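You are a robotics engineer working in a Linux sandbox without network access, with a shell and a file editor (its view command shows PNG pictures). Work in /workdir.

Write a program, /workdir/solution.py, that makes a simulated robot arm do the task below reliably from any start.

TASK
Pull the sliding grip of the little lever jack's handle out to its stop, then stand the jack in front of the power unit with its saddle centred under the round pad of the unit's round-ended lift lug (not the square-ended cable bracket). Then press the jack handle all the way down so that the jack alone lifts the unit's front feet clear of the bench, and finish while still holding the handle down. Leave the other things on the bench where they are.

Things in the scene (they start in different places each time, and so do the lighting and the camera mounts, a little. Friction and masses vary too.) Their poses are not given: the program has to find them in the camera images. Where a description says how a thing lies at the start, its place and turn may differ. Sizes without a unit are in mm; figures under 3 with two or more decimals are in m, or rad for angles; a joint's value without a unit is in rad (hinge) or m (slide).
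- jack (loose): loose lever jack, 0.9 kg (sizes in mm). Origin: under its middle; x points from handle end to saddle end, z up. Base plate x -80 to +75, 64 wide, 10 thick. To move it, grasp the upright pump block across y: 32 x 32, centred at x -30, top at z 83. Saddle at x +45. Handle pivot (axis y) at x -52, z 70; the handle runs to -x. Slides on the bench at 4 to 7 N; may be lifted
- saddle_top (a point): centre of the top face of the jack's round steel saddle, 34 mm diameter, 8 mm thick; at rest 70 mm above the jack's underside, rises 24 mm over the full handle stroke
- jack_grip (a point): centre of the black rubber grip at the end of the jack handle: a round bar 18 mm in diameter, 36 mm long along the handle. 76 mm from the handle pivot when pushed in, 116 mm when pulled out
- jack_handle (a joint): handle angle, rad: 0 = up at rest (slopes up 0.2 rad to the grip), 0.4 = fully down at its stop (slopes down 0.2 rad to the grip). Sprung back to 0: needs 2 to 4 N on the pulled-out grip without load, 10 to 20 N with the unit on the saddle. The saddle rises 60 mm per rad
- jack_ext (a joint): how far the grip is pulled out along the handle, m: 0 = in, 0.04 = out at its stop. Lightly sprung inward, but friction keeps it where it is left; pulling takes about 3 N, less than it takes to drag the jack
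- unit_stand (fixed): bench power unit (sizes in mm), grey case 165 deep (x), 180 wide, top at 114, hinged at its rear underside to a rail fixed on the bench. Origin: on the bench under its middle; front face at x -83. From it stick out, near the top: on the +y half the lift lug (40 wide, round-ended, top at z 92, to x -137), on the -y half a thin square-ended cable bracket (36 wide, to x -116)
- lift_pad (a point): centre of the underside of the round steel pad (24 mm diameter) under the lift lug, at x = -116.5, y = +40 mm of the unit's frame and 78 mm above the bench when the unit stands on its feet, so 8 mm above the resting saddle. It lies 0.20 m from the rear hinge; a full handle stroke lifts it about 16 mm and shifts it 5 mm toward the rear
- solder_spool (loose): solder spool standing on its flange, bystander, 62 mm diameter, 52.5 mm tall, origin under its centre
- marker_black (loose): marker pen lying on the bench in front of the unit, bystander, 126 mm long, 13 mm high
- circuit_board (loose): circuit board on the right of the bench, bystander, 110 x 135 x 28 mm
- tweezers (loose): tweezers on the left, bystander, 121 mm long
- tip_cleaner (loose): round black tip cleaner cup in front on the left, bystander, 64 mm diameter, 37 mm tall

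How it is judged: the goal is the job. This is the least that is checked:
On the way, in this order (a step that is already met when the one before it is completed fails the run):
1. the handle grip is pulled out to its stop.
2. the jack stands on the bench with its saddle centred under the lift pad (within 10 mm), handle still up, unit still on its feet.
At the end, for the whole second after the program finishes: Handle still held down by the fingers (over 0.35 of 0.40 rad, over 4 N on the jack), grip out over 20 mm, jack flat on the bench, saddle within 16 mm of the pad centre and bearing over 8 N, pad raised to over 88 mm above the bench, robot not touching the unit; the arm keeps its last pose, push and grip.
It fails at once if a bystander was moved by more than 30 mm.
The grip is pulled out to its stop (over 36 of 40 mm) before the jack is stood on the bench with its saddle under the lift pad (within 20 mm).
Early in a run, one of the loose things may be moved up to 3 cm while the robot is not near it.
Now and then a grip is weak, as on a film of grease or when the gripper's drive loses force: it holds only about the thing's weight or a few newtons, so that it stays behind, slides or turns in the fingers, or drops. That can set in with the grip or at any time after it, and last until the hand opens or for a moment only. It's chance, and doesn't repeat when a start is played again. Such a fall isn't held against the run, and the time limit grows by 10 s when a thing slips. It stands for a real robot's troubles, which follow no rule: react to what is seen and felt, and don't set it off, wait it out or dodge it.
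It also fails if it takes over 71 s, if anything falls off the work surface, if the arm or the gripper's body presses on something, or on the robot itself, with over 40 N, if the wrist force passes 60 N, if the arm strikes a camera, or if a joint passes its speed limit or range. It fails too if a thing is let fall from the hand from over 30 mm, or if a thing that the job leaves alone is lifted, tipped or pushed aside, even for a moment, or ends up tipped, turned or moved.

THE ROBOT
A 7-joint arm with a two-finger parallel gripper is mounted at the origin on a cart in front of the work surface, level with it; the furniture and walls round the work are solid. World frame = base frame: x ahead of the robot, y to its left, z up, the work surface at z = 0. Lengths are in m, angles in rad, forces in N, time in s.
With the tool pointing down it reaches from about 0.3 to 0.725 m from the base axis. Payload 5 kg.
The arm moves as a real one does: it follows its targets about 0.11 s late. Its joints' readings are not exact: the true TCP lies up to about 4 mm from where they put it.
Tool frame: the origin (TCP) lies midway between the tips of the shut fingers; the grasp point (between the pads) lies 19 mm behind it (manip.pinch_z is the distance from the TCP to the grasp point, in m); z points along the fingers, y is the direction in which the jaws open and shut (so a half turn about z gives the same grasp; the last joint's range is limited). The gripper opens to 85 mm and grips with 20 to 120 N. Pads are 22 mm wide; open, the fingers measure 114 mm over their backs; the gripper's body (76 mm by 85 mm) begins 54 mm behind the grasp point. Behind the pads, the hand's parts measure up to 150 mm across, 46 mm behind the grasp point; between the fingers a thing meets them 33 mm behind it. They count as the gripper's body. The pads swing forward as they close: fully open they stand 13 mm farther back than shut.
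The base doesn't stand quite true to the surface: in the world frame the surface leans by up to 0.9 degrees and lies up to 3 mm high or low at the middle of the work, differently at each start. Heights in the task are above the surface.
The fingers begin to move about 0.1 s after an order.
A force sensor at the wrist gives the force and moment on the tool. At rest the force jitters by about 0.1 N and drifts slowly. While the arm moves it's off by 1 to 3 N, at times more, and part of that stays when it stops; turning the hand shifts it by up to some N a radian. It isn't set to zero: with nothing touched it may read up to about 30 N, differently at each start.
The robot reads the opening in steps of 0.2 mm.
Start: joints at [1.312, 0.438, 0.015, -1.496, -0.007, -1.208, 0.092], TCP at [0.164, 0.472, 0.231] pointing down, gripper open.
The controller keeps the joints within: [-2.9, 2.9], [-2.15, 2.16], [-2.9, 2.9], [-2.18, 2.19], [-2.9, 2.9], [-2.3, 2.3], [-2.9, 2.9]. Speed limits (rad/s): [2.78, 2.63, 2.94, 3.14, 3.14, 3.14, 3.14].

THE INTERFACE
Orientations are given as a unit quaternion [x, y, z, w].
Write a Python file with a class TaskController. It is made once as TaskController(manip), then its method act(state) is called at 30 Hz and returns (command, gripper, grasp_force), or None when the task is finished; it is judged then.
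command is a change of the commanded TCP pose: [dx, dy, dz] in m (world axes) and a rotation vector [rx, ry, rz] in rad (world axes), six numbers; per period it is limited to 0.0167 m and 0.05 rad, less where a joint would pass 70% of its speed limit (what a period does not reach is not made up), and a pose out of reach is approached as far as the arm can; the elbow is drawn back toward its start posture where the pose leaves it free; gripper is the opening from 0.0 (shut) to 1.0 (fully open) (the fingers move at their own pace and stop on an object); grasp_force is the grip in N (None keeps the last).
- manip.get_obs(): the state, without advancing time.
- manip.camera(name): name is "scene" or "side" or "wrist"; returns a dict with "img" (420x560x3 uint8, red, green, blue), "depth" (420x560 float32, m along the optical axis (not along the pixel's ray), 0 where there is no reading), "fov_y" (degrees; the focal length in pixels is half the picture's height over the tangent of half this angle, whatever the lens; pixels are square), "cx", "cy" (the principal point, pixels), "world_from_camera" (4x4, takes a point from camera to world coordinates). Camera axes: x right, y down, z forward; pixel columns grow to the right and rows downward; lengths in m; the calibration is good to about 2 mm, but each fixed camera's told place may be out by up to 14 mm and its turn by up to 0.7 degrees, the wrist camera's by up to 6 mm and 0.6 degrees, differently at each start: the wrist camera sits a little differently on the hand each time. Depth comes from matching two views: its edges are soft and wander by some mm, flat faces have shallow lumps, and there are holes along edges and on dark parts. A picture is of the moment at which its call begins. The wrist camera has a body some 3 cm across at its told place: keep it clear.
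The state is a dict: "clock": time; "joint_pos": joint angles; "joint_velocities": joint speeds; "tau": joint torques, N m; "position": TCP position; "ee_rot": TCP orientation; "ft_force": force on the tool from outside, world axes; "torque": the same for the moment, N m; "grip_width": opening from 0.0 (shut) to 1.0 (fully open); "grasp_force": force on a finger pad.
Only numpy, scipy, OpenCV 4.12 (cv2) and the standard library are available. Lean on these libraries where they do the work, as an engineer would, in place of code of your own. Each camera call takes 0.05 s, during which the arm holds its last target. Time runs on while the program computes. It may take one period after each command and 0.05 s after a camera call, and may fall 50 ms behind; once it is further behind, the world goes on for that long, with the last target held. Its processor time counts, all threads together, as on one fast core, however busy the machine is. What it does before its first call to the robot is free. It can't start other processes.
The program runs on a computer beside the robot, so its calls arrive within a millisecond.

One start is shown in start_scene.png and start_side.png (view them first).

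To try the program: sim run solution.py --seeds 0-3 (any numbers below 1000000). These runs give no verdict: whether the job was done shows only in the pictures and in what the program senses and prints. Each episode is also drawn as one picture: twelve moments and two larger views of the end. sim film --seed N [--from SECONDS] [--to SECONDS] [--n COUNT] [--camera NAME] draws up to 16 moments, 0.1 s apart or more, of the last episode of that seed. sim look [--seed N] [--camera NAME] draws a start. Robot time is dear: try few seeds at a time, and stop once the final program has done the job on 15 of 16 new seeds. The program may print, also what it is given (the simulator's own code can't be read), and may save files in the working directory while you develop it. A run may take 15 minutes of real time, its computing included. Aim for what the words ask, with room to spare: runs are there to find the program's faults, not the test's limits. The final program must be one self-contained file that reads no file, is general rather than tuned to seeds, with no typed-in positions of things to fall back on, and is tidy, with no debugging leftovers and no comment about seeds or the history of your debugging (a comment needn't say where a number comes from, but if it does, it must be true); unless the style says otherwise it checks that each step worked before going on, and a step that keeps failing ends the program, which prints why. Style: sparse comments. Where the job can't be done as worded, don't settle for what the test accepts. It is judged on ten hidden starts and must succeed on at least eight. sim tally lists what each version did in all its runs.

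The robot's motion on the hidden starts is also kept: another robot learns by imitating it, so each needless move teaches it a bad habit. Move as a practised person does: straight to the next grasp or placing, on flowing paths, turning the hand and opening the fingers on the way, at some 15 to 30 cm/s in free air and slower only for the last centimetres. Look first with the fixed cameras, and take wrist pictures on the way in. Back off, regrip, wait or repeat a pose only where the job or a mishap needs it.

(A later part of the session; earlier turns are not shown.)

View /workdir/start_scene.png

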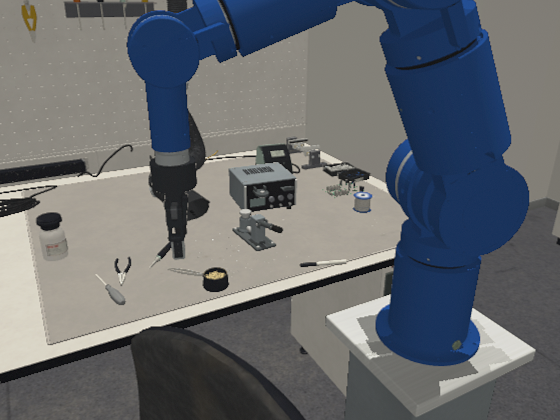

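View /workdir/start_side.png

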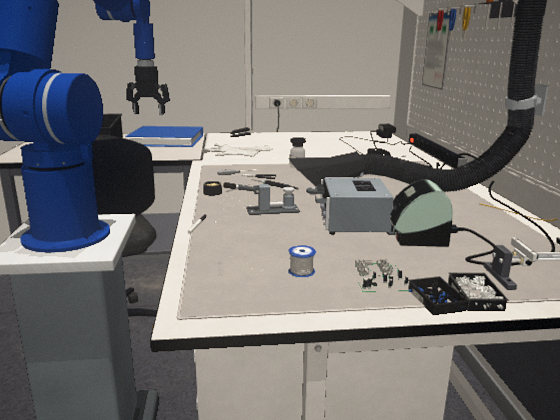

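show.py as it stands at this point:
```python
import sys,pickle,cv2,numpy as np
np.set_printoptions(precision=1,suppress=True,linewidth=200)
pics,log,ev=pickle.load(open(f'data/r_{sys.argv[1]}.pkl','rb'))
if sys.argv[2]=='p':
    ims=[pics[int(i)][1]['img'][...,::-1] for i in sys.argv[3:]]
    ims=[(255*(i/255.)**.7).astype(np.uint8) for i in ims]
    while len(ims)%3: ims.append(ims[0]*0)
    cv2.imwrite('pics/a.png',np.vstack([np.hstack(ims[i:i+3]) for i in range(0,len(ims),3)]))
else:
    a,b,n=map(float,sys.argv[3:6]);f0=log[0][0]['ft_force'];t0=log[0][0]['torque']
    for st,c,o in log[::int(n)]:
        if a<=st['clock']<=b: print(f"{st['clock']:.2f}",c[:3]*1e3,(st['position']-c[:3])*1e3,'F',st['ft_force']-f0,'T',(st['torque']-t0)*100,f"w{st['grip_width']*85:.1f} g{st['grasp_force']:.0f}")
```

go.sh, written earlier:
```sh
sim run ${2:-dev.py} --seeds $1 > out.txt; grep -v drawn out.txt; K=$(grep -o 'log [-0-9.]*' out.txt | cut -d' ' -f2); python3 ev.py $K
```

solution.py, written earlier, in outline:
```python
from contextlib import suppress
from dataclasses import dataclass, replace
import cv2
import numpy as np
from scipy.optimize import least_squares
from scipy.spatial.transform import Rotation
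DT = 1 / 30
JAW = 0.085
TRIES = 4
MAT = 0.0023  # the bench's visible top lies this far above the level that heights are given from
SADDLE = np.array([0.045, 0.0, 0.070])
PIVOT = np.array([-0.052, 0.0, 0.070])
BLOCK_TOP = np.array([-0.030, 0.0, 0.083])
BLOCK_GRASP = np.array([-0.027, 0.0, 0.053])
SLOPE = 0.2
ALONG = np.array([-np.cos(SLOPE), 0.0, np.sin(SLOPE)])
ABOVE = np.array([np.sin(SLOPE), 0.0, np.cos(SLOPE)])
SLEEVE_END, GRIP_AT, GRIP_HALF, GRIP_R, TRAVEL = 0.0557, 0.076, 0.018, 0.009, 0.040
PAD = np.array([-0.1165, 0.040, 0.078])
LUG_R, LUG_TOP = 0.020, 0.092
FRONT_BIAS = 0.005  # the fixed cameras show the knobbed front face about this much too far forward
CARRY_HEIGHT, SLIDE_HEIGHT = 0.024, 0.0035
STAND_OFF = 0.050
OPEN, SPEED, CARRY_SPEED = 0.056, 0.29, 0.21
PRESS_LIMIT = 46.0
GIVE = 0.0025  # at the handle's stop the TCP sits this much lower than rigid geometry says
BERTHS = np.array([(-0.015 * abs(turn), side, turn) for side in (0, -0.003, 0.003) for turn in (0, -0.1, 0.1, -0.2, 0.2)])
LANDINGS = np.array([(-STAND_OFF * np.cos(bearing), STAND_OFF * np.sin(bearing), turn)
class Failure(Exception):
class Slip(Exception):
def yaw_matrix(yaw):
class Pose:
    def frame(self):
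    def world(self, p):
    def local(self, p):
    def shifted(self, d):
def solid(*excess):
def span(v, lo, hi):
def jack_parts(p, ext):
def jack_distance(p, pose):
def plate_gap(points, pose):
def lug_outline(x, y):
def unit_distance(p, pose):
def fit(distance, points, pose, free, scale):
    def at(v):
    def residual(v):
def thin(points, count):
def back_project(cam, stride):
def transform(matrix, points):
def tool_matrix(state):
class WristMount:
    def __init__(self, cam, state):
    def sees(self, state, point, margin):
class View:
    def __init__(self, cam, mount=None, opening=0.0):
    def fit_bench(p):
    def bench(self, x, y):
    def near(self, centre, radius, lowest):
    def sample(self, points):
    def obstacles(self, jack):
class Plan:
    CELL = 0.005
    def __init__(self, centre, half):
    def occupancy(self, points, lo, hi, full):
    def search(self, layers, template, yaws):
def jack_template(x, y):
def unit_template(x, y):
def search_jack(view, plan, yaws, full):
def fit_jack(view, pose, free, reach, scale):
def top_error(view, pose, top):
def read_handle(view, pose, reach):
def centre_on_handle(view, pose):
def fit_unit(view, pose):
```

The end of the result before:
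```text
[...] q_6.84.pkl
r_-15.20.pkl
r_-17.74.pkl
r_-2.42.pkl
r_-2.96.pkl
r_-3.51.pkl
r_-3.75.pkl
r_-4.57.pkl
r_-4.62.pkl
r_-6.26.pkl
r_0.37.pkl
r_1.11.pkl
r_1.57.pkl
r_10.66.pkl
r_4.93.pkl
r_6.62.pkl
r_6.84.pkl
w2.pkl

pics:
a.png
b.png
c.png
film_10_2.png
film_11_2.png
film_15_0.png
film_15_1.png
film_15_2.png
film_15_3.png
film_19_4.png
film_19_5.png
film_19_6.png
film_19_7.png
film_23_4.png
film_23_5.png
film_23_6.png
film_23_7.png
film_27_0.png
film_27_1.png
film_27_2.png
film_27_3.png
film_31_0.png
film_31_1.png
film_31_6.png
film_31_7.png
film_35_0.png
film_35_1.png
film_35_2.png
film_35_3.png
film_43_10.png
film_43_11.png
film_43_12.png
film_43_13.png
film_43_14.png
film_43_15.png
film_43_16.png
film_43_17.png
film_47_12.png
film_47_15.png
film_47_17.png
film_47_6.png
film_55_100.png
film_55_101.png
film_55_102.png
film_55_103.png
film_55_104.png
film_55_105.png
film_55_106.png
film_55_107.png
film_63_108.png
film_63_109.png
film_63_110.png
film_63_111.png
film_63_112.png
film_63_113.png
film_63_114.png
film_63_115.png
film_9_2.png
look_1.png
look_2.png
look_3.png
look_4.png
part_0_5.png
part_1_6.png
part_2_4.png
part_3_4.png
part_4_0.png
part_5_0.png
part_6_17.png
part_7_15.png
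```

```bash
cd /workdir && sed -n 360,746p solution.py
```

```bash
cd /workdir && sh go.sh 108,109
```

```text
            return None
        pose = fit(unit_distance, thin(close, 1200), pose, ("x", "y", "yaw"), scale)
    return pose


def fit_lug(view, unit, jack):
    """Shift the unit's pose so that the lug's round end matches its outline in a wrist picture."""
    local = unit.local(view.grid)
    mask = view.valid & (span(local[..., 2], LUG_TOP - 0.007, LUG_TOP + 0.012) < 0)
    mask &= np.hypot(local[..., 0] - PAD[0] + 0.005, local[..., 1] - PAD[1]) < 0.045
    if jack.z > 0.008:
        mask &= np.linalg.norm(view.grid[..., :2] - jack.world(SADDLE)[:2], axis=-1) > 0.021
    mask = cv2.morphologyEx(mask.astype(np.uint8), cv2.MORPH_CLOSE, np.ones((3, 3)))
    mask = cv2.morphologyEx(mask, cv2.MORPH_OPEN, np.ones((3, 3)))
    contours = cv2.findContours(mask, cv2.RETR_EXTERNAL, cv2.CHAIN_APPROX_NONE)[0]
    if not contours:
        return None
    pixels = max(contours, key=cv2.contourArea)[:, 0] * view.stride
    pixels = pixels[pixels[:, 1] > 2 * view.stride]
    rays = np.c_[(pixels - [view.cam["cx"], view.cam["cy"]]) / view.focal, np.ones(len(pixels))] @ view.pose[:3, :3].T
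    eye = view.pose[:3, 3]
    level = view.bench(*unit.world(PAD)[:2]) + LUG_TOP
    edge = eye + rays * ((level - eye[2]) / rays[:, 2:])
    edge = edge[unit.local(edge)[:, 0] < PAD[0] + 0.014]
    if len(edge) < 35:
        return None

    def distance(points, pose):
        return lug_outline(*pose.local(points).T[:2]) + 0.0005

    unit = fit(distance, edge, fit(distance, edge, unit, ("x", "y"), 0.005), ("x", "y"), 0.001)
    return unit if np.mean(np.abs(distance(edge, unit)) < 0.002) > 0.7 else None


# ---- Motion ----

def progress(t, duration):
    """Share of a move done at time t: smooth ramps of at most 0.6 s with a steady speed between them."""
    t = np.clip(t, 0, duration)
    ramp = min(duration / 2, 0.6)

    def covered(u):
        inside = np.minimum(u, ramp)
        return (inside - ramp / np.pi * np.sin(np.pi * inside / ramp)) / 2 + u - inside

    early = covered(np.minimum(t, duration - t)) / (duration - ramp)
    return np.where(t < duration / 2, early, 1 - early)


def travel_time(distance, turn=0.0, speed=SPEED):
    cruise = distance / speed
    return max(0.45 + 1.2 * np.sqrt(distance), cruise + min(cruise, 0.6), 0.4 + abs(turn))


class Motion:
    """The commanded (x, y, z, yaw), as a sum of smooth moves that may overlap."""

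    def __init__(self, start):
        self.now, self.velocity = np.array(start), np.zeros(4)
        self.time = 0.0
        self.halt()

    def halt(self):
        self.base, self.goal, self.moves, self.end = self.now.copy(), self.now.copy(), [], self.time

    def brake(self, duration):
        self.halt()
        self.base -= self.velocity * duration / 2
        self.goal = self.base.copy()
        self.by(self.velocity * duration, 2 * duration, delay=-duration)

    def by(self, delta, duration, delay=0.0, bow=0.0):
        delta = np.pad(np.asarray(delta, float), (0, 4 - len(delta)))
        self.moves.append((self.time + delay, duration, delta, bow))
        self.goal = self.goal + delta
        self.end = max(self.end, self.time + delay + duration)

    def to(self, target, duration, delay=0.0, bow=0.0):
        self.by(target - self.goal[:len(target)], duration, delay, bow)

    @property
    def left(self):
        return self.end - self.time

    def step(self):
        self.time += DT
        wanted = self.base.copy()
        for start, duration, delta, bow in self.moves:
            s = progress(self.time - start, duration)
            wanted += s * delta + 4 * s * (1 - s) * bow
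        change = wanted - self.now
        change /= max(1, np.linalg.norm(change[:3]) / 0.016, abs(change[3]) / 0.048)
        self.now, self.velocity = self.now + change, change / DT
        return np.r_[change[:3], 0, 0, change[3]]


class TaskController:
    def __init__(self, manip):
        self.manip = manip
        self.steps = self.job()
        self.opening, self.squeeze = JAW, 40.0
        self.motion = None
        self.forces = []
        self.jack = self.unit = self.hold = None
        self.lug_seen = self.hold_known = False
        self.obstacles = np.empty((0, 3))
        self.berth = BERTHS[0]

    def act(self, state):
        self.state = state
        self.forces = self.forces[-5:] + [np.array(state["ft_force"])]
        tool = tool_matrix(state)
        self.tcp = np.r_[tool[:3, 3], np.arctan2(tool[1, 0], tool[0, 0])]
        if self.motion is None:
            self.motion = Motion(self.tcp)
        try:
            next(self.steps)
        except StopIteration:
            return None
        except Failure as why:
            print(f"Giving up: {why}.")
            return None
        return self.motion.step(), self.opening / JAW, self.squeeze

    def job(self):
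        self.survey()
        yield from self.approach()
        yield from self.pull_grip()
        for _ in range(TRIES):
            yield from self.place_jack()
            if (yield from self.press_handle()):
                return
            yield from self.rise_and_find_jack()
            if self.jack.ext < TRAVEL - 0.008:
                yield from self.descend_on_grip()
                yield from self.pull_grip()
        raise Failure("pressing the handle does not lift the unit")

    # -- Sensing and small actions --

    @property
    def width(self):
        return self.state["grip_width"] * JAW

    def force(self, samples=2):
        return np.mean(self.forces[-samples:], axis=0)

    def look(self):
        self.view = View(self.manip.camera("wrist"), self.mount, self.width)
        return self.view

    def hand_at(self, point):
        """The hand's pose with its TCP at a point of the jack."""
        p = self.jack.world(point)
        return np.r_[p[:2], p[2] + self.view.bench(*p[:2]), self.jack.yaw]

    def grip_centre(self):
        return PIVOT + (GRIP_AT + self.jack.ext) * ALONG

    def wait(self, seconds):
        for _ in range(round(seconds / DT)):
            yield

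    def finish(self, early=0.0):
        while self.motion.left > early:
            yield

    def close_on(self, size, squeeze):
        """True once the fingers squeeze something of this size."""
        self.opening, self.squeeze = 0.0, squeeze
        for _ in range(27):
            yield
            if self.width < size + 0.002 and self.state["grasp_force"] > 0.5 * squeeze:
                return self.width > size - 0.005
        return False

    def let_go(self, enough):
        self.opening = OPEN
        for _ in range(60):
            yield
            if self.width > enough:
                return
        raise Failure("the fingers do not open")

    # -- Finding things --

    def survey(self):
        views = [View(self.manip.camera(name)) for name in ("scene", "side")]
        plan = Plan((0.6, 0.0), 0.55)
        score, jack, view = max(((*search_jack(v, plan, np.radians(np.arange(-72, 73, 6)), 1.0), v) for v in views),
                                key=lambda found: found[0])
        if score < 50:
            raise Failure("the fixed cameras do not show the jack")
        self.jack = fit_jack(view, jack, ("x", "y", "yaw"), 0.02, 0.002)[0]
        points = np.concatenate([v.points for v in views])
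        layers = [plan.occupancy(points, 0.107, 0.121, 0.5), plan.occupancy(points, -0.01, 0.05, 1.0)]
        score, unit = plan.search(layers, unit_template, np.radians(np.arange(-48, 49, 8)))
        self.unit_sightings = {name: fit_unit(v, unit) for name, v in zip(("scene", "side"), views)}
        if score < 250 or not any(self.unit_sightings.values()):
            raise Failure("the fixed cameras do not show the power unit")
        self.view = view
        self.mount = WristMount(self.manip.camera("wrist"), self.state)

    def locate_unit(self):
        """Each fixed camera's offset is taken out by comparing its view of the jack with the wrist camera's."""
        poses, weights = [], []
        for name, unit in self.unit_sightings.items():
            if unit:
                seen, counts = fit_jack(View(self.manip.camera(name)), self.jack, ("x", "y"), 0.025, 0.002)
                offset = np.array([self.jack.x - seen.x, self.jack.y - seen.y])
                matched = counts[0] > 25 and counts[1] > 12 and np.linalg.norm(offset) < 0.035
                poses.append([*(unit.world(PAD)[:2] + matched * offset), unit.yaw])
                weights.append(1.0 if matched else 0.2)
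                yield
        x, y, yaw = np.average(poses, axis=0, weights=weights)
        self.unit = Pose(x, y, yaw).shifted(yaw_matrix(yaw) @ ([FRONT_BIAS, 0, 0] - PAD))

    def spot_jack(self):
        """Find the standing jack anew in a wrist picture that shows its block and handle."""
        view = self.look()
        yaws = self.jack.yaw + np.radians(np.arange(-24, 25, 6))
        jack = replace(search_jack(view, Plan(self.jack.world([-0.03, 0, 0]), 0.2), yaws, 2.0)[1], ext=self.jack.ext)
        jack, counts = fit_jack(view, jack, ("x", "y", "yaw"), 0.015, 0.001)
        if counts[0] < 40 or counts[2] < 20:
            return False
        handle = read_handle(view, jack, 0.008)
        self.jack = replace(jack, ext=handle.ext) if handle else jack
        self.note_obstacles()
        return True

    def spot_handle(self, view, reach):
        """Update the jack's place along its axis, and its extension, from a wrist picture taken over the grip."""
        handle = read_handle(view, self.jack, reach)
        handle = handle and read_handle(view, handle, 0.008)
        self.jack = handle or self.jack
        return handle is not None

    def note_obstacles(self):
        self.obstacles = np.r_[self.obstacles, self.view.obstacles(self.jack)]

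    def square_to_hand(self):
        """Fingers shut on the jack have centred it and turned it to the hand's heading."""
        hand = Pose(*self.tcp[[0, 1, 3]], ext=self.jack.ext)
        self.jack = hand.shifted(yaw_matrix(hand.yaw)[:, 0] * hand.local(self.jack.world([0, 0, 0]))[0])

    def rise_and_find_jack(self):
        self.opening = OPEN
        for height in (0.16, 0.24):
            self.motion.by([0, 0, height - self.motion.goal[2]], 0.9)
            self.motion.to(self.hand_at([-0.09, 0, 0])[:2], 0.7, delay=0.4)
            yield from self.finish()
            if self.spot_jack():
                return
        raise Failure("the wrist camera does not show the jack")

    # -- Pulling the grip out --

    def grip_grasp(self):
        return self.hand_at(self.grip_centre() + [-0.001, 0, -0.014])

    def approach(self):
        motion = self.motion
        over = self.grip_grasp()
        over[2] = 0.21
        chord = over[:2] - motion.now[:2]
        middle = motion.now[:2] + chord / 2
        # The path bows outward where a straight one would pass too near the arm's base.
        bow = middle * max(0.0, 0.40 / np.linalg.norm(middle) - 1)
        # The jack may still be shifted in the first seconds, so a near one is approached gently, fingers wide.
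        distance = np.linalg.norm(chord)
        speed = np.clip(distance / 2.4, 0.15, SPEED)
        motion.to(over, travel_time(distance, over[3] - motion.now[3], speed), bow=np.r_[bow, 0, 0])
        yield from self.finish(0.75)
        while motion.left > 0.2 and not self.mount.sees(self.state, self.jack.world(BLOCK_TOP), 0.035):
            yield
        if not self.spot_jack():
            yield from self.finish()
            yield from self.rise_and_find_jack()
        yield from self.descend_on_grip()

    def descend_on_grip(self):
        motion = self.motion
        for _ in range(TRIES):
            target = self.grip_grasp()
            sideways = (target - motion.goal) * [1, 1, 0, 1]
            motion.by(sideways, 0.45 + 6 * np.linalg.norm(sideways[:2]))
            motion.to(target, 1.35, delay=max(0.0, motion.left - 0.5))
            while motion.left > 0 and self.tcp[2] > target[2] + 0.105:
                yield
            if not self.spot_jack():
                motion.brake(0.2)
                yield from self.rise_and_find_jack()
                continue
            shift = np.linalg.norm((self.grip_grasp() - target)[:2])
            if shift > 0.012:
                # The jack has been moved: get over it before the fingers come down beside the grip.
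                motion.brake(0.25)
                motion.by((self.grip_grasp() - motion.goal) * [1, 1, 0, 1], 0.55)
                motion.to(self.grip_grasp(), 0.8, delay=0.15)
            else:
                motion.to(self.grip_grasp(), 0.4)
            yield from self.finish(0.1)
            return
        raise Failure("the wrist camera keeps losing the jack")

    def pull_grip(self):
        for _ in range(TRIES + 1):
            seen = False
            if (yield from self.line_up_on_grip()):
                if (yield from self.close_on(2 * GRIP_R, 40.0)):
                    yield from self.draw_grip_out()
                seen = self.spot_handle(self.look(), 0.036)
            self.opening = OPEN
            if not seen:
                yield from self.let_go(0.028)
                yield from self.rise_and_find_jack()
            if self.jack.ext > TRAVEL - 0.003:
                if self.unit is None:
                    yield
                    yield from self.locate_unit()
                yield from self.let_go(0.028)
                return
            print(f"The grip is out only {self.jack.ext * 1000:.0f} mm; taking it again.")
            if seen:
                yield from self.let_go(0.028)
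                self.motion.to(self.grip_grasp(), 0.6)
                yield from self.finish(0.1)
            else:
                yield from self.descend_on_grip()
        raise Failure("the grip does not come out to its stop")

    def line_up_on_grip(self):
        """A last look before closing, since the jack may have been moved; False unless the grip is between the fingers."""
        jack = centre_on_handle(self.look(), self.jack)
        if jack is None:
            return False
        self.jack = jack
        self.spot_handle(self.view, 0.036)
        shift = yaw_matrix(-jack.yaw) @ (self.grip_grasp() - self.motion.goal)[:3]
        if abs(shift[1]) > self.width / 2 - 0.010:
            return False
        if np.linalg.norm(shift) > 0.006:
            self.motion.to(self.grip_grasp(), 0.6)
            yield from self.finish(0.05)
        return True

    def draw_grip_out(self):
        motion = self.motion
        stroke = max(TRAVEL - self.jack.ext, 0) + 0.003
        motion.by(yaw_matrix(self.jack.yaw) @ (stroke * ALONG), 0.4 + 10 * stroke)
        while motion.left > -0.13:
            yield
            if self.width < 2 * GRIP_R - 0.003:
                motion.brake(0.1)
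                yield from self.finish(-0.13)
        self.square_to_hand()

    # -- Moving the jack --

    def place_jack(self):
        for _ in range(TRIES + 1):
            if not (yield from self.reach_block()):
                yield from self.rise_and_find_jack()
                continue
            self.empty_force = self.force(4)
            # Squeezing swings the pads down onto the stiff bench, so grip lightly at first and ease the hand up.
            self.motion.by([0, 0, 0.002], 0.3, delay=0.1)
            if (yield from self.close_on(0.032, 32.0)):
                self.square_to_hand()
                self.hold = replace(self.in_hand_frame(self.jack, self.tcp), z=self.view.bench(*self.tcp[:2]) - self.tcp[2])
                try:
                    yield from self.carry()
                    yield from self.set_down(-0.0005)
                except Slip as why:
                    print(f"The jack {why}; taking it again.")
                    yield from self.recover_from_slip()
                self.jack = self.held_jack(self.tcp)
            yield from self.let_go(0.036)
            allowed = max(0.005, np.hypot(*self.berth[:2]) + 0.003)
            if not self.spot_standing_jack():
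                yield from self.rise_and_find_jack()
            elif self.lug_seen and np.linalg.norm(self.saddle_offset(self.jack)) < allowed:
                self.square_to_hand()
                return
        raise Failure("the jack could not be stood under the lift pad")

    def reach_block(self):
```

```text
seed 108: ran (16.33 s, 0.23 s of it while the program computed)
  peaks (forces smoothed over 0.04 s; joint_speed as a share of its limit): {'wrist_N': 50.2, 'joint_speed': 0.33}
  printed:
    0.00 #2 survey None J(483.5 -325.2 -0.3 z0.0 p0.0 e0.0)
    3.08 #3 spot_jack True J(454.4 -338.7 1.1 z0.0 p0.0 e6.2)
    4.00 #4 spot_jack True J(452.2 -339.1 1.2 z0.0 p0.0 e6.7)
    4.68 #5 spot_handle True J(450.6 -339.1 1.2 z0.0 p0.0 e6.7)
    6.23 #6 spot_handle True J(447.6 -339.2 1.2 z0.0 p0.0 e41.2)
    7.38 #9 spot_standin True J(448.7 -339.6 0.6 z0.0 p0.0 e41.2) pad[662.8  55. ] off[-149.7 -401.9] False
    8.20 #10 watch_jack None J(449.3 -336.6 1.4 z21.1 p0.5 e41.2) pad[662.8  55. ] off[-148.6 -398.2] False
    9.28 #11 watch_jack None J(494.3 -173.7 0.2 z25.0 p0.4 e41.2) pad[662.8  55. ] off[-111.7 -234.2] False
    10.10 #12 watch_jack None J(537.3 -25.2 -2.2 z29.5 p-0.4 e41.2) pad[662.8  55. ] off[-76.9 -85.8] False
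    10.42 #13 watch_jack None J(551.2 26.0 -2.8 z27.6 p-0.2 e41.2) pad[662.8  55. ] off[-65.4 -34.4] False
    11.30 #14 watch_jack None J(576.6 60.2 -2.8 z4.6 p-0.2 e41.2) pad[669.4  59. ] off[-47.9  -3.4] True
    11.68 #15 watch_jack None J(603.3 60.6 -2.8 z4.4 p0.0 e41.2) pad[669.9  58.8] off[-21.6  -1.5] True
    12.70 #16 spot_standin True J(625.6 61.1 -2.8 z0.0 p0.0 e41.2) pad[670.5  58.7] off[0.1 0.2] True
    13.68 #17 spot_handle True J(625.0 61.3 -2.8 z0.0 p0.0 e39.2) pad[670.5  58.7] off[-0.5  0.4] True
    Giving up: the unit is blocked from rising, with the handle 15 mm short of its stop at 49 N.
    log -13.66 end 14.93 
seed 109: ran (15.06 s, 0.28 s of it while the program computed)
  peaks (forces smoothed over 0.04 s; joint_speed as a share of its limit): {'wrist_N': 47.12, 'joint_speed': 0.26}
  printed:
    0.00 #2 survey None J(468.8 333.1 24.6 z0.0 p0.0 e0.0)
    2.09 #3 spot_jack True J(470.4 324.8 26.2 z0.0 p0.0 e10.7)
    3.01 #4 spot_jack True J(470.2 323.3 25.9 z0.0 p0.0 e11.2)
    3.69 #5 spot_handle True J(469.3 322.9 25.9 z0.0 p0.0 e10.7)
    5.21 #6 spot_handle True J(452.8 316.1 26.1 z0.0 p0.0 e41.2)
    6.29 #9 spot_standin True J(453.0 315.7 25.9 z0.0 p0.0 e41.2) pad[664.2  84.7] off[-204.2  224.2] False
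    7.11 #10 watch_jack None J(455.2 317.3 26.0 z25.6 p-0.2 e41.2) pad[664.2  84.7] off[-202.5  226.1] False
    8.06 #11 watch_jack None J(521.2 181.5 5.0 z28.0 p0.2 e41.2) pad[664.2  84.7] off[-111.1   86. ] False
    8.38 #12 watch_jack None J(546.1 132.2 -3.0 z27.1 p0.3 e41.2) pad[664.2  84.7] off[-78.4  34.5] False
    9.26 #13 watch_jack None J(577.6 98.1 -8.1 z5.2 p0.2 e41.2) pad[665.1  87.2] off[-42.9  -1.6] True
    9.64 #14 watch_jack None J(601.9 95.3 -8.1 z4.5 p0.2 e41.2) pad[665.9  86.7] off[-19.3  -0.5] True
    10.76 #15 spot_standin True J(621.0 93.6 -8.1 z0.0 p0.0 e41.2) pad[666.3  86.5] off[-0.9  0.7] True
    11.74 #16 spot_handle True J(620.9 93.7 -8.1 z0.0 p0.0 e40.2) pad[666.3  86.5] off[-1.   0.7] True
    Giving up: the unit is blocked from rising, with the handle 9 mm short of its stop at 46 N.
    log -11.55 end 13.66 
2 run
-13.66 lift 9.0 maxF before press 18.7 at 7.7 final [-3.1  2.4 49.4] vmax 0.39 lane gap 195
-11.55 lift 8.7 maxF before press 10.3 at 6.6 final [-6.7  4.7 46.3] vmax 0.32 lane gap None
```

```bash
cd /workdir && python3 show.py -13.66 l 13.5 15 1; echo; python3 show.py -11.55 l 11.6 14 1; python3 show.py -13.66 p 0 1 16 17 18 19
```

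View /workdir/pics/a.png

```text
13.52 [475.4  68.5 118.2] [28.5 -2.1 -0.4] F [ 0.7 -1.2  0.4] T [ -1.9 -11.6  -6.4] w47.7 g0
13.55 [470.4  68.8 118.2] [25.2 -1.9 -0.1] F [-0.2 -0.5 -0.3] T [ -2.4 -10.   -7.3] w42.8 g0
13.58 [466.3  69.  118.2] [21.5 -1.6  0. ] F [-0.6 -0.2 -0. ] T [-2.1 -9.4 -7. ] w37.9 g0
13.62 [463.1  69.2 118.2] [17.7 -1.4 -0.1] F [-0.  -0.4  0.1] T [-1.8 -8.9 -6.9] w32.8 g0
13.65 [460.7  69.3 118.2] [13.9 -1.1 -0.1] F [ 0.5 -0.9 -0.8] T [-1.3 -7.8 -7.2] w27.9 g0
13.68 [459.   69.4 118.2] [10.4 -0.8 -0.1] F [ 0.4 -0.5 -0.6] T [-1.3 -8.3 -7.5] w23.0 g0
13.77 [458.   69.4 118.2] [ 2.8 -0.1  0.1] F [-0.6 -0.9 -0.5] T [-1.6 -5.4 -6.5] w10.5 g0
13.80 [457.5  69.5 118.2] [2.1 0.3 0.2] F [-0.2 -0.4 -0.1] T [-1.9 -8.1 -7.5] w5.4 g0
13.83 [457.3  69.5 118.2] [1.9 0.5 0.4] F [ 0.2 -0.2 -0.3] T [ -0.3 -10.7  -6.4] w0.9 g0
13.87 [457.3  69.5 118.1] [1.8 0.7 0.5] F [ 0.4 -0.4 -0.1] T [ -0.8 -13.2  -7.4] w0.0 g0
13.90 [457.4  69.5 117.9] [1.6 0.7 0.6] F [ 0.3 -0.4 -0.2] T [ -1.9 -13.9  -6.3] w0.0 g0
13.93 [457.4  69.5 117.5] [1.2 0.5 0.7] F [ 0.5 -0.5 -0.2] T [ -1.6 -13.   -7.3] w0.0 g0
13.97 [457.4  69.5 117. ] [0.8 0.2 1. ] F [ 0.5 -0.8 -0.1] T [ -2.2 -11.9  -7.4] w0.0 g0
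14.00 [457.4  69.5 116.3] [0.7 0.  1.6] F [ 0.4 -0.7  0. ] T [ -2.  -11.8  -7.6] w0.0 g0
14.03 [457.4  69.5 115.5] [ 0.6 -0.1  2.4] F [ 0.6 -0.7  0.2] T [ -2.8 -11.9  -6.7] w0.0 g0
14.07 [457.4  69.5 114.4] [ 0.7 -0.1  3.3] F [ 0.6 -0.7 -0.1] T [ -2.9 -12.7  -6.5] w0.0 g0
14.10 [457.4  69.5 113.1] [ 0.9 -0.   4.5] F [ 0.4 -0.7 -0.1] T [ -2.4 -12.5  -7.2] w0.0 g0
14.13 [457.4  69.5 111.6] [1.2 0.1 5.8] F [ 0.4 -0.6  0.1] T [ -2.1 -12.9  -7.1] w0.0 g0
14.17 [457.3  69.5 110. ] [1.5 0.3 7.2] F [ 0.3 -0.4  0.1] T [ -2.3 -12.5  -7. ] w0.0 g0
14.20 [457.2  69.5 108.1] [1.9 0.5 8.8] F [ 0.6 -0.8  0. ] T [ -1.9 -12.1  -6.6] w0.0 g0
14.23 [457.   69.5 106.1] [ 2.4  0.7 10.2] F [ 0.4 -0.9  0.2] T [ -2.8 -13.5  -7.1] w0.0 g0
14.27 [456.8  69.5 104. ] [ 2.8  0.8 11.3] F [ 0.5 -0.9  0.3] T [ -2.2 -12.8  -6.9] w0.0 g0
14.30 [456.5  69.5 101.8] [ 3.   0.8 12.1] F [ 0.5 -1.   0.5] T [ -1.8 -12.4  -6.5] w0.0 g0
14.33 [456.2  69.5  99.5] [ 3.2  0.8 12.5] F [ 0.6 -0.5  0.6] T [ -2.  -13.2  -6.4] w0.0 g0
14.37 [455.9  69.5  97.1] [ 3.1  0.8 12.4] F [ 0.4 -0.6  0.5] T [ -1.3 -12.8  -6.8] w0.0 g0
14.40 [455.6  69.5  94.8] [ 2.9  0.7 12.1] F [ 0.5 -0.8  0.3] T [ -2.  -13.1  -6.4] w0.0 g0
14.43 [455.3  69.6  92.4] [ 2.5  0.6 11.6] F [ 0.6 -1.   0.2] T [ -2.2 -12.6  -7.3] w0.0 g0
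14.47 [455.   69.6  90.1] [ 2.2  0.5 11. ] F [ 0.3 -1.   2.2] T [ 6.  -8.2 -7.3] w0.0 g1
14.50 [454.8  69.6  87.7] [ 1.7  0.4 10.5] F [ 0.  -0.5  2.7] T [11.9 -8.5 -7.7] w0.0 g1
14.53 [454.6  69.6  85.4] [ 1.3  0.4 10. ] F [ 0.9 -0.5  2.7] T [ 15.7 -10.8  -7.6] w0.0 g1
14.57 [454.5  69.6  83.1] [0.9 0.4 9.8] F [0.8 0.  2.3] T [19.3 -8.5 -7.4] w0.0 g1
14.60 [454.4  69.6  80.7] [0.5 0.4 9.5] F [-0.1  0.3  2.5] T [21.1 -5.4 -8. ] w0.0 g1
14.63 [454.4  69.6  78.4] [0.3 0.5 9.5] F [-0.4  0.5  2.7] T [23.6  2.3 -8.2] w0.0 g1
14.67 [454.4  69.6  76. ] [0.  0.5 9.5] F [-1.1  0.9 10.9] T [30.1 17.6 -8. ] w0.0 g6
14.70 [454.4  69.6  73.8] [0.1 0.4 9.6] F [-1.   1.3 14. ] T [35.9 18.4 -6.6] w0.0 g7
14.73 [454.4  69.6  71.6] [0.3 0.5 9.7] F [-0.8  1.2 17.5] T [37.9 15.7 -5.9] w0.0 g9
14.77 [454.4  69.6  69.5] [0.6 0.5 9.7] F [-0.7  1.2 22.3] T [38.  16.7 -6. ] w-0.0 g11
14.80 [454.4  69.6  67.6] [0.9 0.5 9.5] F [-1.3  1.5 27.3] T [37.6 19.9 -5.9] w-0.0 g14
14.83 [454.4  69.6  66.6] [1.2 0.5 8.6] F [-2.3  1.5 33.1] T [40.4 25.3 -5.8] w-0.0 g17
14.87 [454.4  69.6  66.4] [1.4 0.5 6.8] F [-2.8  1.9 39.7] T [43.5 34.7 -6.1] w-0.0 g20
14.90 [454.4  69.6  66.4] [1.5 0.4 5. ] F [-3.5  2.  45.3] T [49.9 45.9 -6. ] w-0.0 g23
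14.93 [454.4  69.6  66.4] [1.5 0.3 3.5] F [-3.1  2.4 49.4] T [56.5 36.6 -6. ] w-0.0 g25

11.61 [467.2 115.4 116.9] [25.2 -4.4 -0.1] F [ 0.8 -0.   0.1] T [-5.9 58.1 19.2] w42.8 g0
11.64 [463.1 116.  116.9] [21.5 -3.8 -0.1] F [0.  0.6 0. ] T [-6.4 58.4 18.6] w37.9 g0
11.68 [459.9 116.5 116.9] [17.6 -3.2 -0.1] F [-0.7  0.1  0.2] T [-4.8 58.6 19.4] w32.8 g0
11.71 [457.5 116.8 116.9] [13.9 -2.5 -0.2] F [-0.8  0.1  0. ] T [-5.  59.7 19.7] w27.9 g0
11.74 [455.8 117.1 116.9] [10.3 -1.9 -0.3] F [-0.2  0.7  0.1] T [-4.6 59.2 19.8] w23.0 g0
11.82 [454.8 117.2 116.9] [ 2.7 -0.3 -0.1] F [-0.3  0.6  0. ] T [-4.5 61.7 19.1] w10.5 g0
11.86 [454.2 117.3 116.9] [2.  0.2 0.1] F [-0.2  0.8  0.1] T [-5.2 58.6 18.6] w5.4 g0
11.89 [454.  117.3 116.9] [1.8 0.6 0.3] F [0.3 0.7 0.5] T [-3.8 55.3 18.8] w0.9 g0
11.93 [454.  117.4 116.8] [1.8 0.7 0.4] F [0.9 0.8 0.3] T [-3.8 53.  19.4] w0.0 g0
11.96 [453.9 117.4 116.6] [1.7 0.6 0.5] F [0.8 0.5 0.2] T [-4.9 52.6 18.6] w0.0 g0
11.99 [453.9 117.4 116.2] [1.3 0.4 0.6] F [0.6 0.7 0. ] T [-6.3 53.5 19.4] w0.0 g0
12.03 [453.9 117.4 115.7] [1.  0.  0.9] F [0.7 0.5 0. ] T [-5.4 54.6 18.8] w0.0 g0
12.06 [453.9 117.4 115. ] [ 0.7 -0.3  1.3] F [ 0.6  0.3 -0.1] T [-6.8 54.5 19.2] w0.0 g0
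12.09 [453.9 117.4 114.2] [ 0.6 -0.4  2. ] F [ 0.6 -0.   0. ] T [-5.9 55.1 19.2] w0.0 g0
12.12 [453.9 117.4 113.1] [ 0.6 -0.4  2.9] F [0.4 0.1 0.1] T [-6.3 54.9 19.2] w0.0 g0
12.16 [453.9 117.4 111.8] [ 0.8 -0.3  4. ] F [0.5 0.2 0.1] T [-6.1 53.9 19.8] w0.0 g0
12.19 [453.9 117.4 110.4] [ 1.  -0.2  5.2] F [0.6 0.3 0.2] T [-4.9 54.4 19.6] w0.0 g0
12.22 [453.8 117.4 108.7] [ 1.3 -0.1  6.6] F [0.6 0.5 0.1] T [-5.3 54.6 20.1] w0.0 g0
12.26 [453.7 117.4 106.9] [1.7 0.1 8.1] F [0.4 0.4 0.2] T [-5.8 54.4 18.9] w0.0 g0
12.29 [453.6 117.4 104.9] [2.2 0.2 9.7] F [0.5 0.4 0.1] T [-5.6 54.9 20.4] w0.0 g0
12.32 [453.3 117.4 102.8] [ 2.6  0.3 11.1] F [0.4 0.5 0.8] T [-5.2 53.7 19.8] w0.0 g0
12.36 [453.1 117.5 100.6] [ 3.1  0.4 12.2] F [0.5 0.6 0.7] T [-5.2 53.8 19.7] w0.0 g0
12.39 [452.8 117.5  98.3] [ 3.3  0.4 12.9] F [0.7 0.8 0.5] T [-4.6 54.  19.6] w0.0 g0
12.43 [452.4 117.6  96. ] [ 3.4  0.3 13. ] F [0.5 0.6 0.8] T [-4.7 53.1 20.5] w0.0 g0
12.46 [452.1 117.6  93.6] [ 3.2  0.2 12.8] F [0.3 0.4 0.1] T [-5.1 53.  19.7] w0.0 g0
12.49 [451.8 117.7  91.3] [ 2.9 -0.  12.4] F [ 0.5  0.6 -0.1] T [-5.6 54.2 19.5] w0.0 g0
12.53 [451.5 117.7  89. ] [ 2.6 -0.2 11.8] F [0.1 1.1 2.8] T [ 6.1 61.1 19.9] w-0.0 g1
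12.56 [451.3 117.7  86.6] [ 2.  -0.3 11.1] F [0.1 1.4 2.7] T [14.  61.5 19.1] w-0.0 g1
12.59 [451.1 117.8  84.3] [ 1.6 -0.4 10.6] F [0.3 1.8 2.3] T [19.7 57.8 20. ] w-0.0 g1
12.62 [451.  117.8  82. ] [ 1.2 -0.5 10.1] F [0.4 1.9 2.7] T [21.4 56.6 19.8] w0.0 g1
12.66 [451.  117.8  79.7] [ 0.8 -0.6  9.8] F [0.5 1.8 2.4] T [23.  58.6 18.6] w0.0 g1
12.69 [450.9 117.8  77.3] [ 0.5 -0.7  9.7] F [0.3 1.7 2.6] T [22.3 63.4 19.1] w0.0 g1
12.72 [450.9 117.8  75. ] [ 0.3 -0.9  9.7] F [-0.   2.5 13.7] T [36.2 77.4 19.1] w0.0 g7
12.76 [450.9 117.8  72.8] [ 0.4 -0.9  9.8] F [-0.7  3.  13.2] T [42.5 80.2 19.5] w0.0 g6
12.79 [450.9 117.8  70.6] [ 0.5 -0.9  9.9] F [-0.9  2.8 14.1] T [41.6 79.9 21.4] w0.0 g7
12.82 [450.9 117.8  68.5] [ 0.7 -0.9  9.8] F [-1.   2.8 14.7] T [40.  80.5 21. ] w0.0 g7
12.86 [450.9 117.8  66.6] [ 0.8 -1.   9.6] F [-1.6  2.8 15.2] T [40.8 83.4 21.7] w-0.0 g7
12.89 [450.9 117.8  64.9] [ 0.9 -1.   9.3] F [-1.7  2.9 17.7] T [44.4 85.5 21.5] w-0.0 g9
12.93 [450.9 117.8  63.3] [ 0.9 -1.1  8.8] F [-2.1  3.1 22.4] T [52.3 91.1 21. ] w-0.0 g11
12.96 [450.9 117.8  61.8] [ 0.9 -1.2  8.3] F [-2.4  3.7 27.3] T [58.4 99.9 21.6] w-0.0 g14
12.99 [450.9 117.8  61. ] [ 1.  -1.2  7.3] F [-3.4  3.8 32.4] T [ 64.9 112.3  21.7] w-0.0 g16
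13.03 [450.9 117.8  60.9] [ 1.  -1.3  5.8] F [-4.2  3.9 37. ] T [ 68.5 124.2  21.9] w-0.0 g19
13.06 [450.9 117.8  60.9] [ 1.1 -1.3  4.3] F [-5.   4.5 41.4] T [ 73.4 134.4  22.1] w-0.0 g21
13.09 [450.9 117.8  60.8] [ 1.1 -1.4  3.2] F [-4.7  4.9 44.1] T [ 75.9 129.4  23.1] w-0.0 g22
13.12 [450.9 117.8  60.8] [ 1.1 -1.4  2.4] F [-4.7  5.  45.7] T [ 78.9 127.9  22.8] w-0.0 g23
13.16 [450.9 117.8  60.8] [ 1.2 -1.5  2. ] F [-5.1  5.3 45.9] T [ 80.2 133.9  22.9] w-0.0 g23
13.19 [450.9 117.8  60.7] [ 1.2 -1.4  1.8] F [-5.7  5.2 45.4] T [ 82.2 145.9  23.1] w-0.0 g23
13.22 [450.9 117.8  60.7] [ 1.2 -1.4  1.9] F [-6.1  5.3 45.2] T [ 83.  155.   22.4] w-0.0 g23
13.26 [450.9 117.8  60.6] [ 1.2 -1.4  1.9] F [-6.1  5.2 45.1] T [ 82.4 157.2  22.5] w-0.0 g23
13.29 [450.9 117.8  60.5] [ 1.2 -1.4  2. ] F [-6.4  5.4 45. ] T [ 82.9 158.9  22.9] w-0.0 g23
13.32 [450.9 117.8  60.4] [ 1.2 -1.4  2.1] F [-6.4  5.3 45.2] T [ 82.9 159.4  22.7] w-0.0 g23
13.36 [450.9 117.8  60.3] [ 1.2 -1.4  2.2] F [-6.4  5.2 45.2] T [ 83.2 161.9  22.6] w-0.0 g23
13.39 [450.9 117.8  60.2] [ 1.2 -1.4  2.2] F [-6.4  5.4 45.2] T [ 83.9 162.7  22.4] w-0.0 g23
13.43 [450.9 117.8  60.1] [ 1.2 -1.4  2.3] F [-6.4  5.2 45.4] T [ 82.8 162.5  22.1] w-0.0 g23
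13.46 [450.9 117.8  60. ] [ 1.3 -1.4  2.4] F [-6.5  5.1 45.4] T [ 81.8 163.   22.9] w-0.0 g23
13.49 [450.9 117.8  59.9] [ 1.3 -1.4  2.5] F [-6.6  5.1 45.6] T [ 80.5 162.9  23. ] w-0.0 g23
13.53 [450.9 117.8  59.8] [ 1.3 -1.4  2.6] F [-6.5  4.9 45.7] T [ 79.5 163.1  22.6] w-0.0 g23
13.56 [450.9 117.8  59.6] [ 1.4 -1.4  2.8] F [-6.7  4.9 45.7] T [ 78.6 164.1  22.6] w-0.0 g23
13.59 [450.9 117.8  59.5] [ 1.4 -1.4  2.9] F [-6.7  5.  46. ] T [ 77.8 164.1  22.1] w-0.0 g23
13.62 [450.9 117.8  59.4] [ 1.5 -1.4  3. ] F [-6.5  4.9 46. ] T [ 76.7 164.6  22.4] w-0.0 g23
13.66 [450.9 117.8  59.4] [ 1.5 -1.4  2.9] F [-6.7  4.7 46.3] T [ 74.8 165.2  21.8] w-0.0 g23
```

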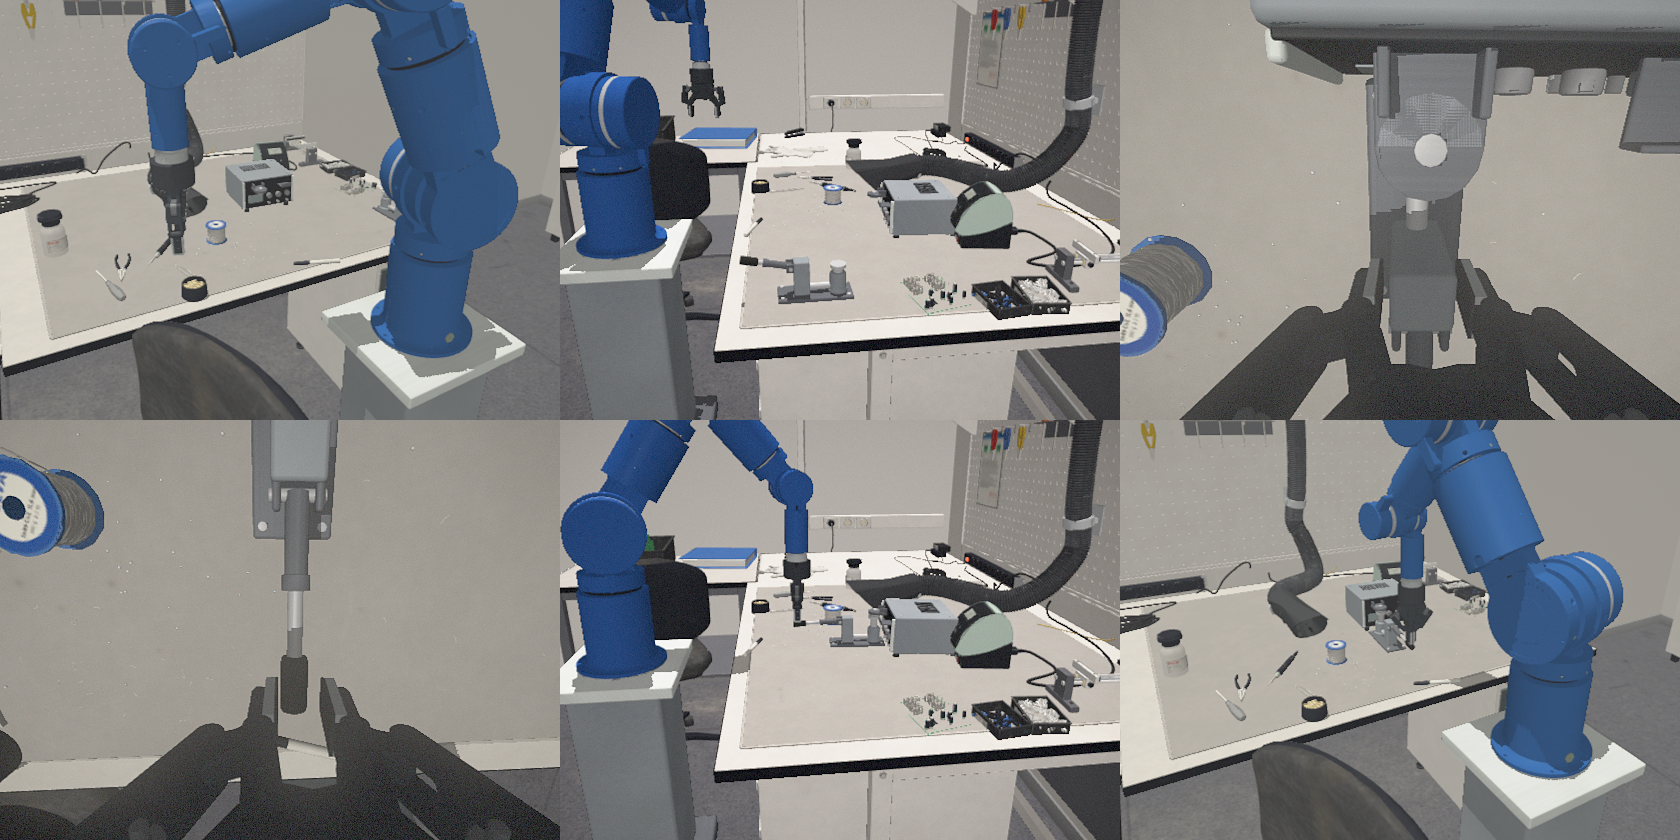

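```bash
cd /workdir && cat probe3.py t8.py; cat > t9.py <<'E'
import glob,pickle,numpy as np
from solution import *
np.set_printoptions(precision=0,suppress=True,linewidth=200)
for f in sorted(glob.glob('data/r_*.pkl')):
    try: pics,log,ev=pickle.load(open(f,'rb'))
    except Exception as e: print(f,e);continue
    U=ev[-1][3];J=ev[-1][2]
    if U is None: continue
    tp=pics[ev[-1][1]][2]['clock']
    L=[l for l in log if l[0]['clock']>tp]
    z=np.array([l[0]['position'][2] for l in L])*1e3;F=np.array([l[0]['ft_force'][2] for l in L]);F-=F[5:12].mean()
    i=np.argmax(F>1.5);d=z[i]-z;k=np.argmax(d)
    print(f[7:-4].rjust(7),'U',np.r_[U.x*1e3,U.y*1e3,np.degrees(U.yaw)],'RR',U.world([.083,-.09,0])[:2]*1e3,'RL',U.world([.083,.09,0])[:2]*1e3,'F',np.interp(np.arange(16,50,4),d[:k+1],F[:k+1],right=0))
E
python3 t9.py
```

```text
import pickle
class TaskController:
    def __init__(s,m): s.m=m
    def act(s,st):
        k=f"{st['ft_force'][2]:.2f}";print('key',k)
        pickle.dump([s.m.camera(n) for n in('side','side','side','scene','scene')],open(f'/workdir/data/q_{k}.pkl','wb'))
from t1 import *
T=[]
for l in open('keys.txt'):
    sd,k=l.split();C=pickle.load(open(f'data/q_{k}.pkl','rb'));V=[View(c) for c in C];plan=Plan((.6,0),.55)
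    pts=np.concatenate([V[0].points,V[3].points])
    u0=plan.search([plan.occupancy(pts,.107,.121,.5),plan.occupancy(pts,-.01,.05,1)],unit_template,np.radians(np.arange(-48,49,8)))[1]
    im=np.full((420,480,3),255,np.uint8)
    for c,v,col in zip(C,V,[(0,0,0)]*3+[(255,80,0)]*2):
        u=fit_unit(v,u0);P,_=viz.cloud(c);P[:,2]-=v.bench(P[:,0],P[:,1]);q=u.local(P);q=q[(q[:,2]>.018)&(q[:,2]<.2)&(abs(q[:,1]+.04)<.159)&(abs(q[:,0]-.12)<.139)]
        im[((.26-q[:,0])*1500).astype(int),((.12-q[:,1])*1500).astype(int)]=col
    cv2.rectangle(im,(45,int(.177*1500)),(315,500),(0,160,0),2);cv2.putText(im,sd+f(u)[:20],(5,20),0,.7,(0,0,255),2);T.append(im)
cv2.imwrite('pics/a.png',np.vstack([np.hstack(T[i:i+4]) for i in range(0,len(T),4)]))
 -11.55 U [776.  31.  -8.] RR [846. -70.] RL [871. 108.] F [14. 14. 15. 21. 31. 42.  0.  0.  0.]
 -13.66 U [785.  13.  -3.] RR [863. -81.] RL [872.  99.] F [12. 18. 27. 40.  0.  0.  0.  0.  0.]
 -15.20 U [734. -19.  -7.] RR [ 806. -119.] RL [828.  60.] F [ 3. 16. 18. 18. 19. 19. 19. 19. 19.]
 -17.74 U [774. -29. -13.] RR [ 835. -135.] RL [875.  40.] F [11. 17. 17. 18. 18. 19. 19. 19.  0.]
  -2.42 U [783.  31.  -5.] RR [858. -66.] RL [873. 114.] F [16. 17. 18. 19. 19. 19. 18. 18.  0.]
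  -2.96 U [784. -18.   9.] RR [879. -94.] RL [852.  84.] F [ 9. 16. 17. 17. 17. 17. 17. 17.  0.]
  -3.51 U [667. 111. -10.] RR [733.   8.] RL [764. 185.] F [ 3. 17. 18. 19. 19. 19. 19. 19. 19.]
  -3.75 U [790.  -1. -11.] RR [ 855. -104.] RL [889.  72.] F [10. 16. 16. 18. 25. 38.  0.  0.  0.]
  -4.57 U [725.  17.  10.] RR [822. -57.] RL [790. 120.] F [10. 17. 17. 18. 18. 18. 19. 19.  0.]
  -4.62 U [748. 108.  19.] RR [856.  49.] RL [797. 220.] F [11. 16. 17. 18. 18. 18. 17. 17.  0.]
  -6.26 U [ 683. -114.  -25.] RR [ 720. -231.] RL [796. -68.] F [ 3. 15. 16. 17. 17. 17. 17. 16. 16.]
   0.37 U [731.  53.  -5.] RR [805. -44.] RL [821. 135.] F [15. 16. 16. 17. 17. 16. 16. 20.  0.]
   1.11 U [676.  52.  -5.] RR [751. -45.] RL [766. 134.] F [ 9. 16. 16. 17. 17. 17. 17. 17.  0.]
   1.57 U [738. 113.  13.] RR [838.  43.] RL [799. 219.] F [ 3. 13. 15. 16. 16. 16. 16. 17. 16.]
  10.66 U [791. -35.  -9.] RR [ 860. -136.] RL [887.  42.] F [11. 15. 16. 17. 17. 17. 17. 18.  0.]
   4.93 U [718. -43. -26.] RR [ 754. -160.] RL [832.   2.] F [ 5. 16. 16. 17. 18. 18. 18. 18. 19.]
   6.62 U [772.  -8.  -3.] RR [ 850. -102.] RL [859.  78.] F [10. 16. 16. 17. 17. 17. 18. 18.  0.]
   6.84 U [787.  37.  -6.] RR [860. -61.] RL [878. 118.] F [16. 18. 19. 20. 20. 20. 20. 20.  0.]
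```

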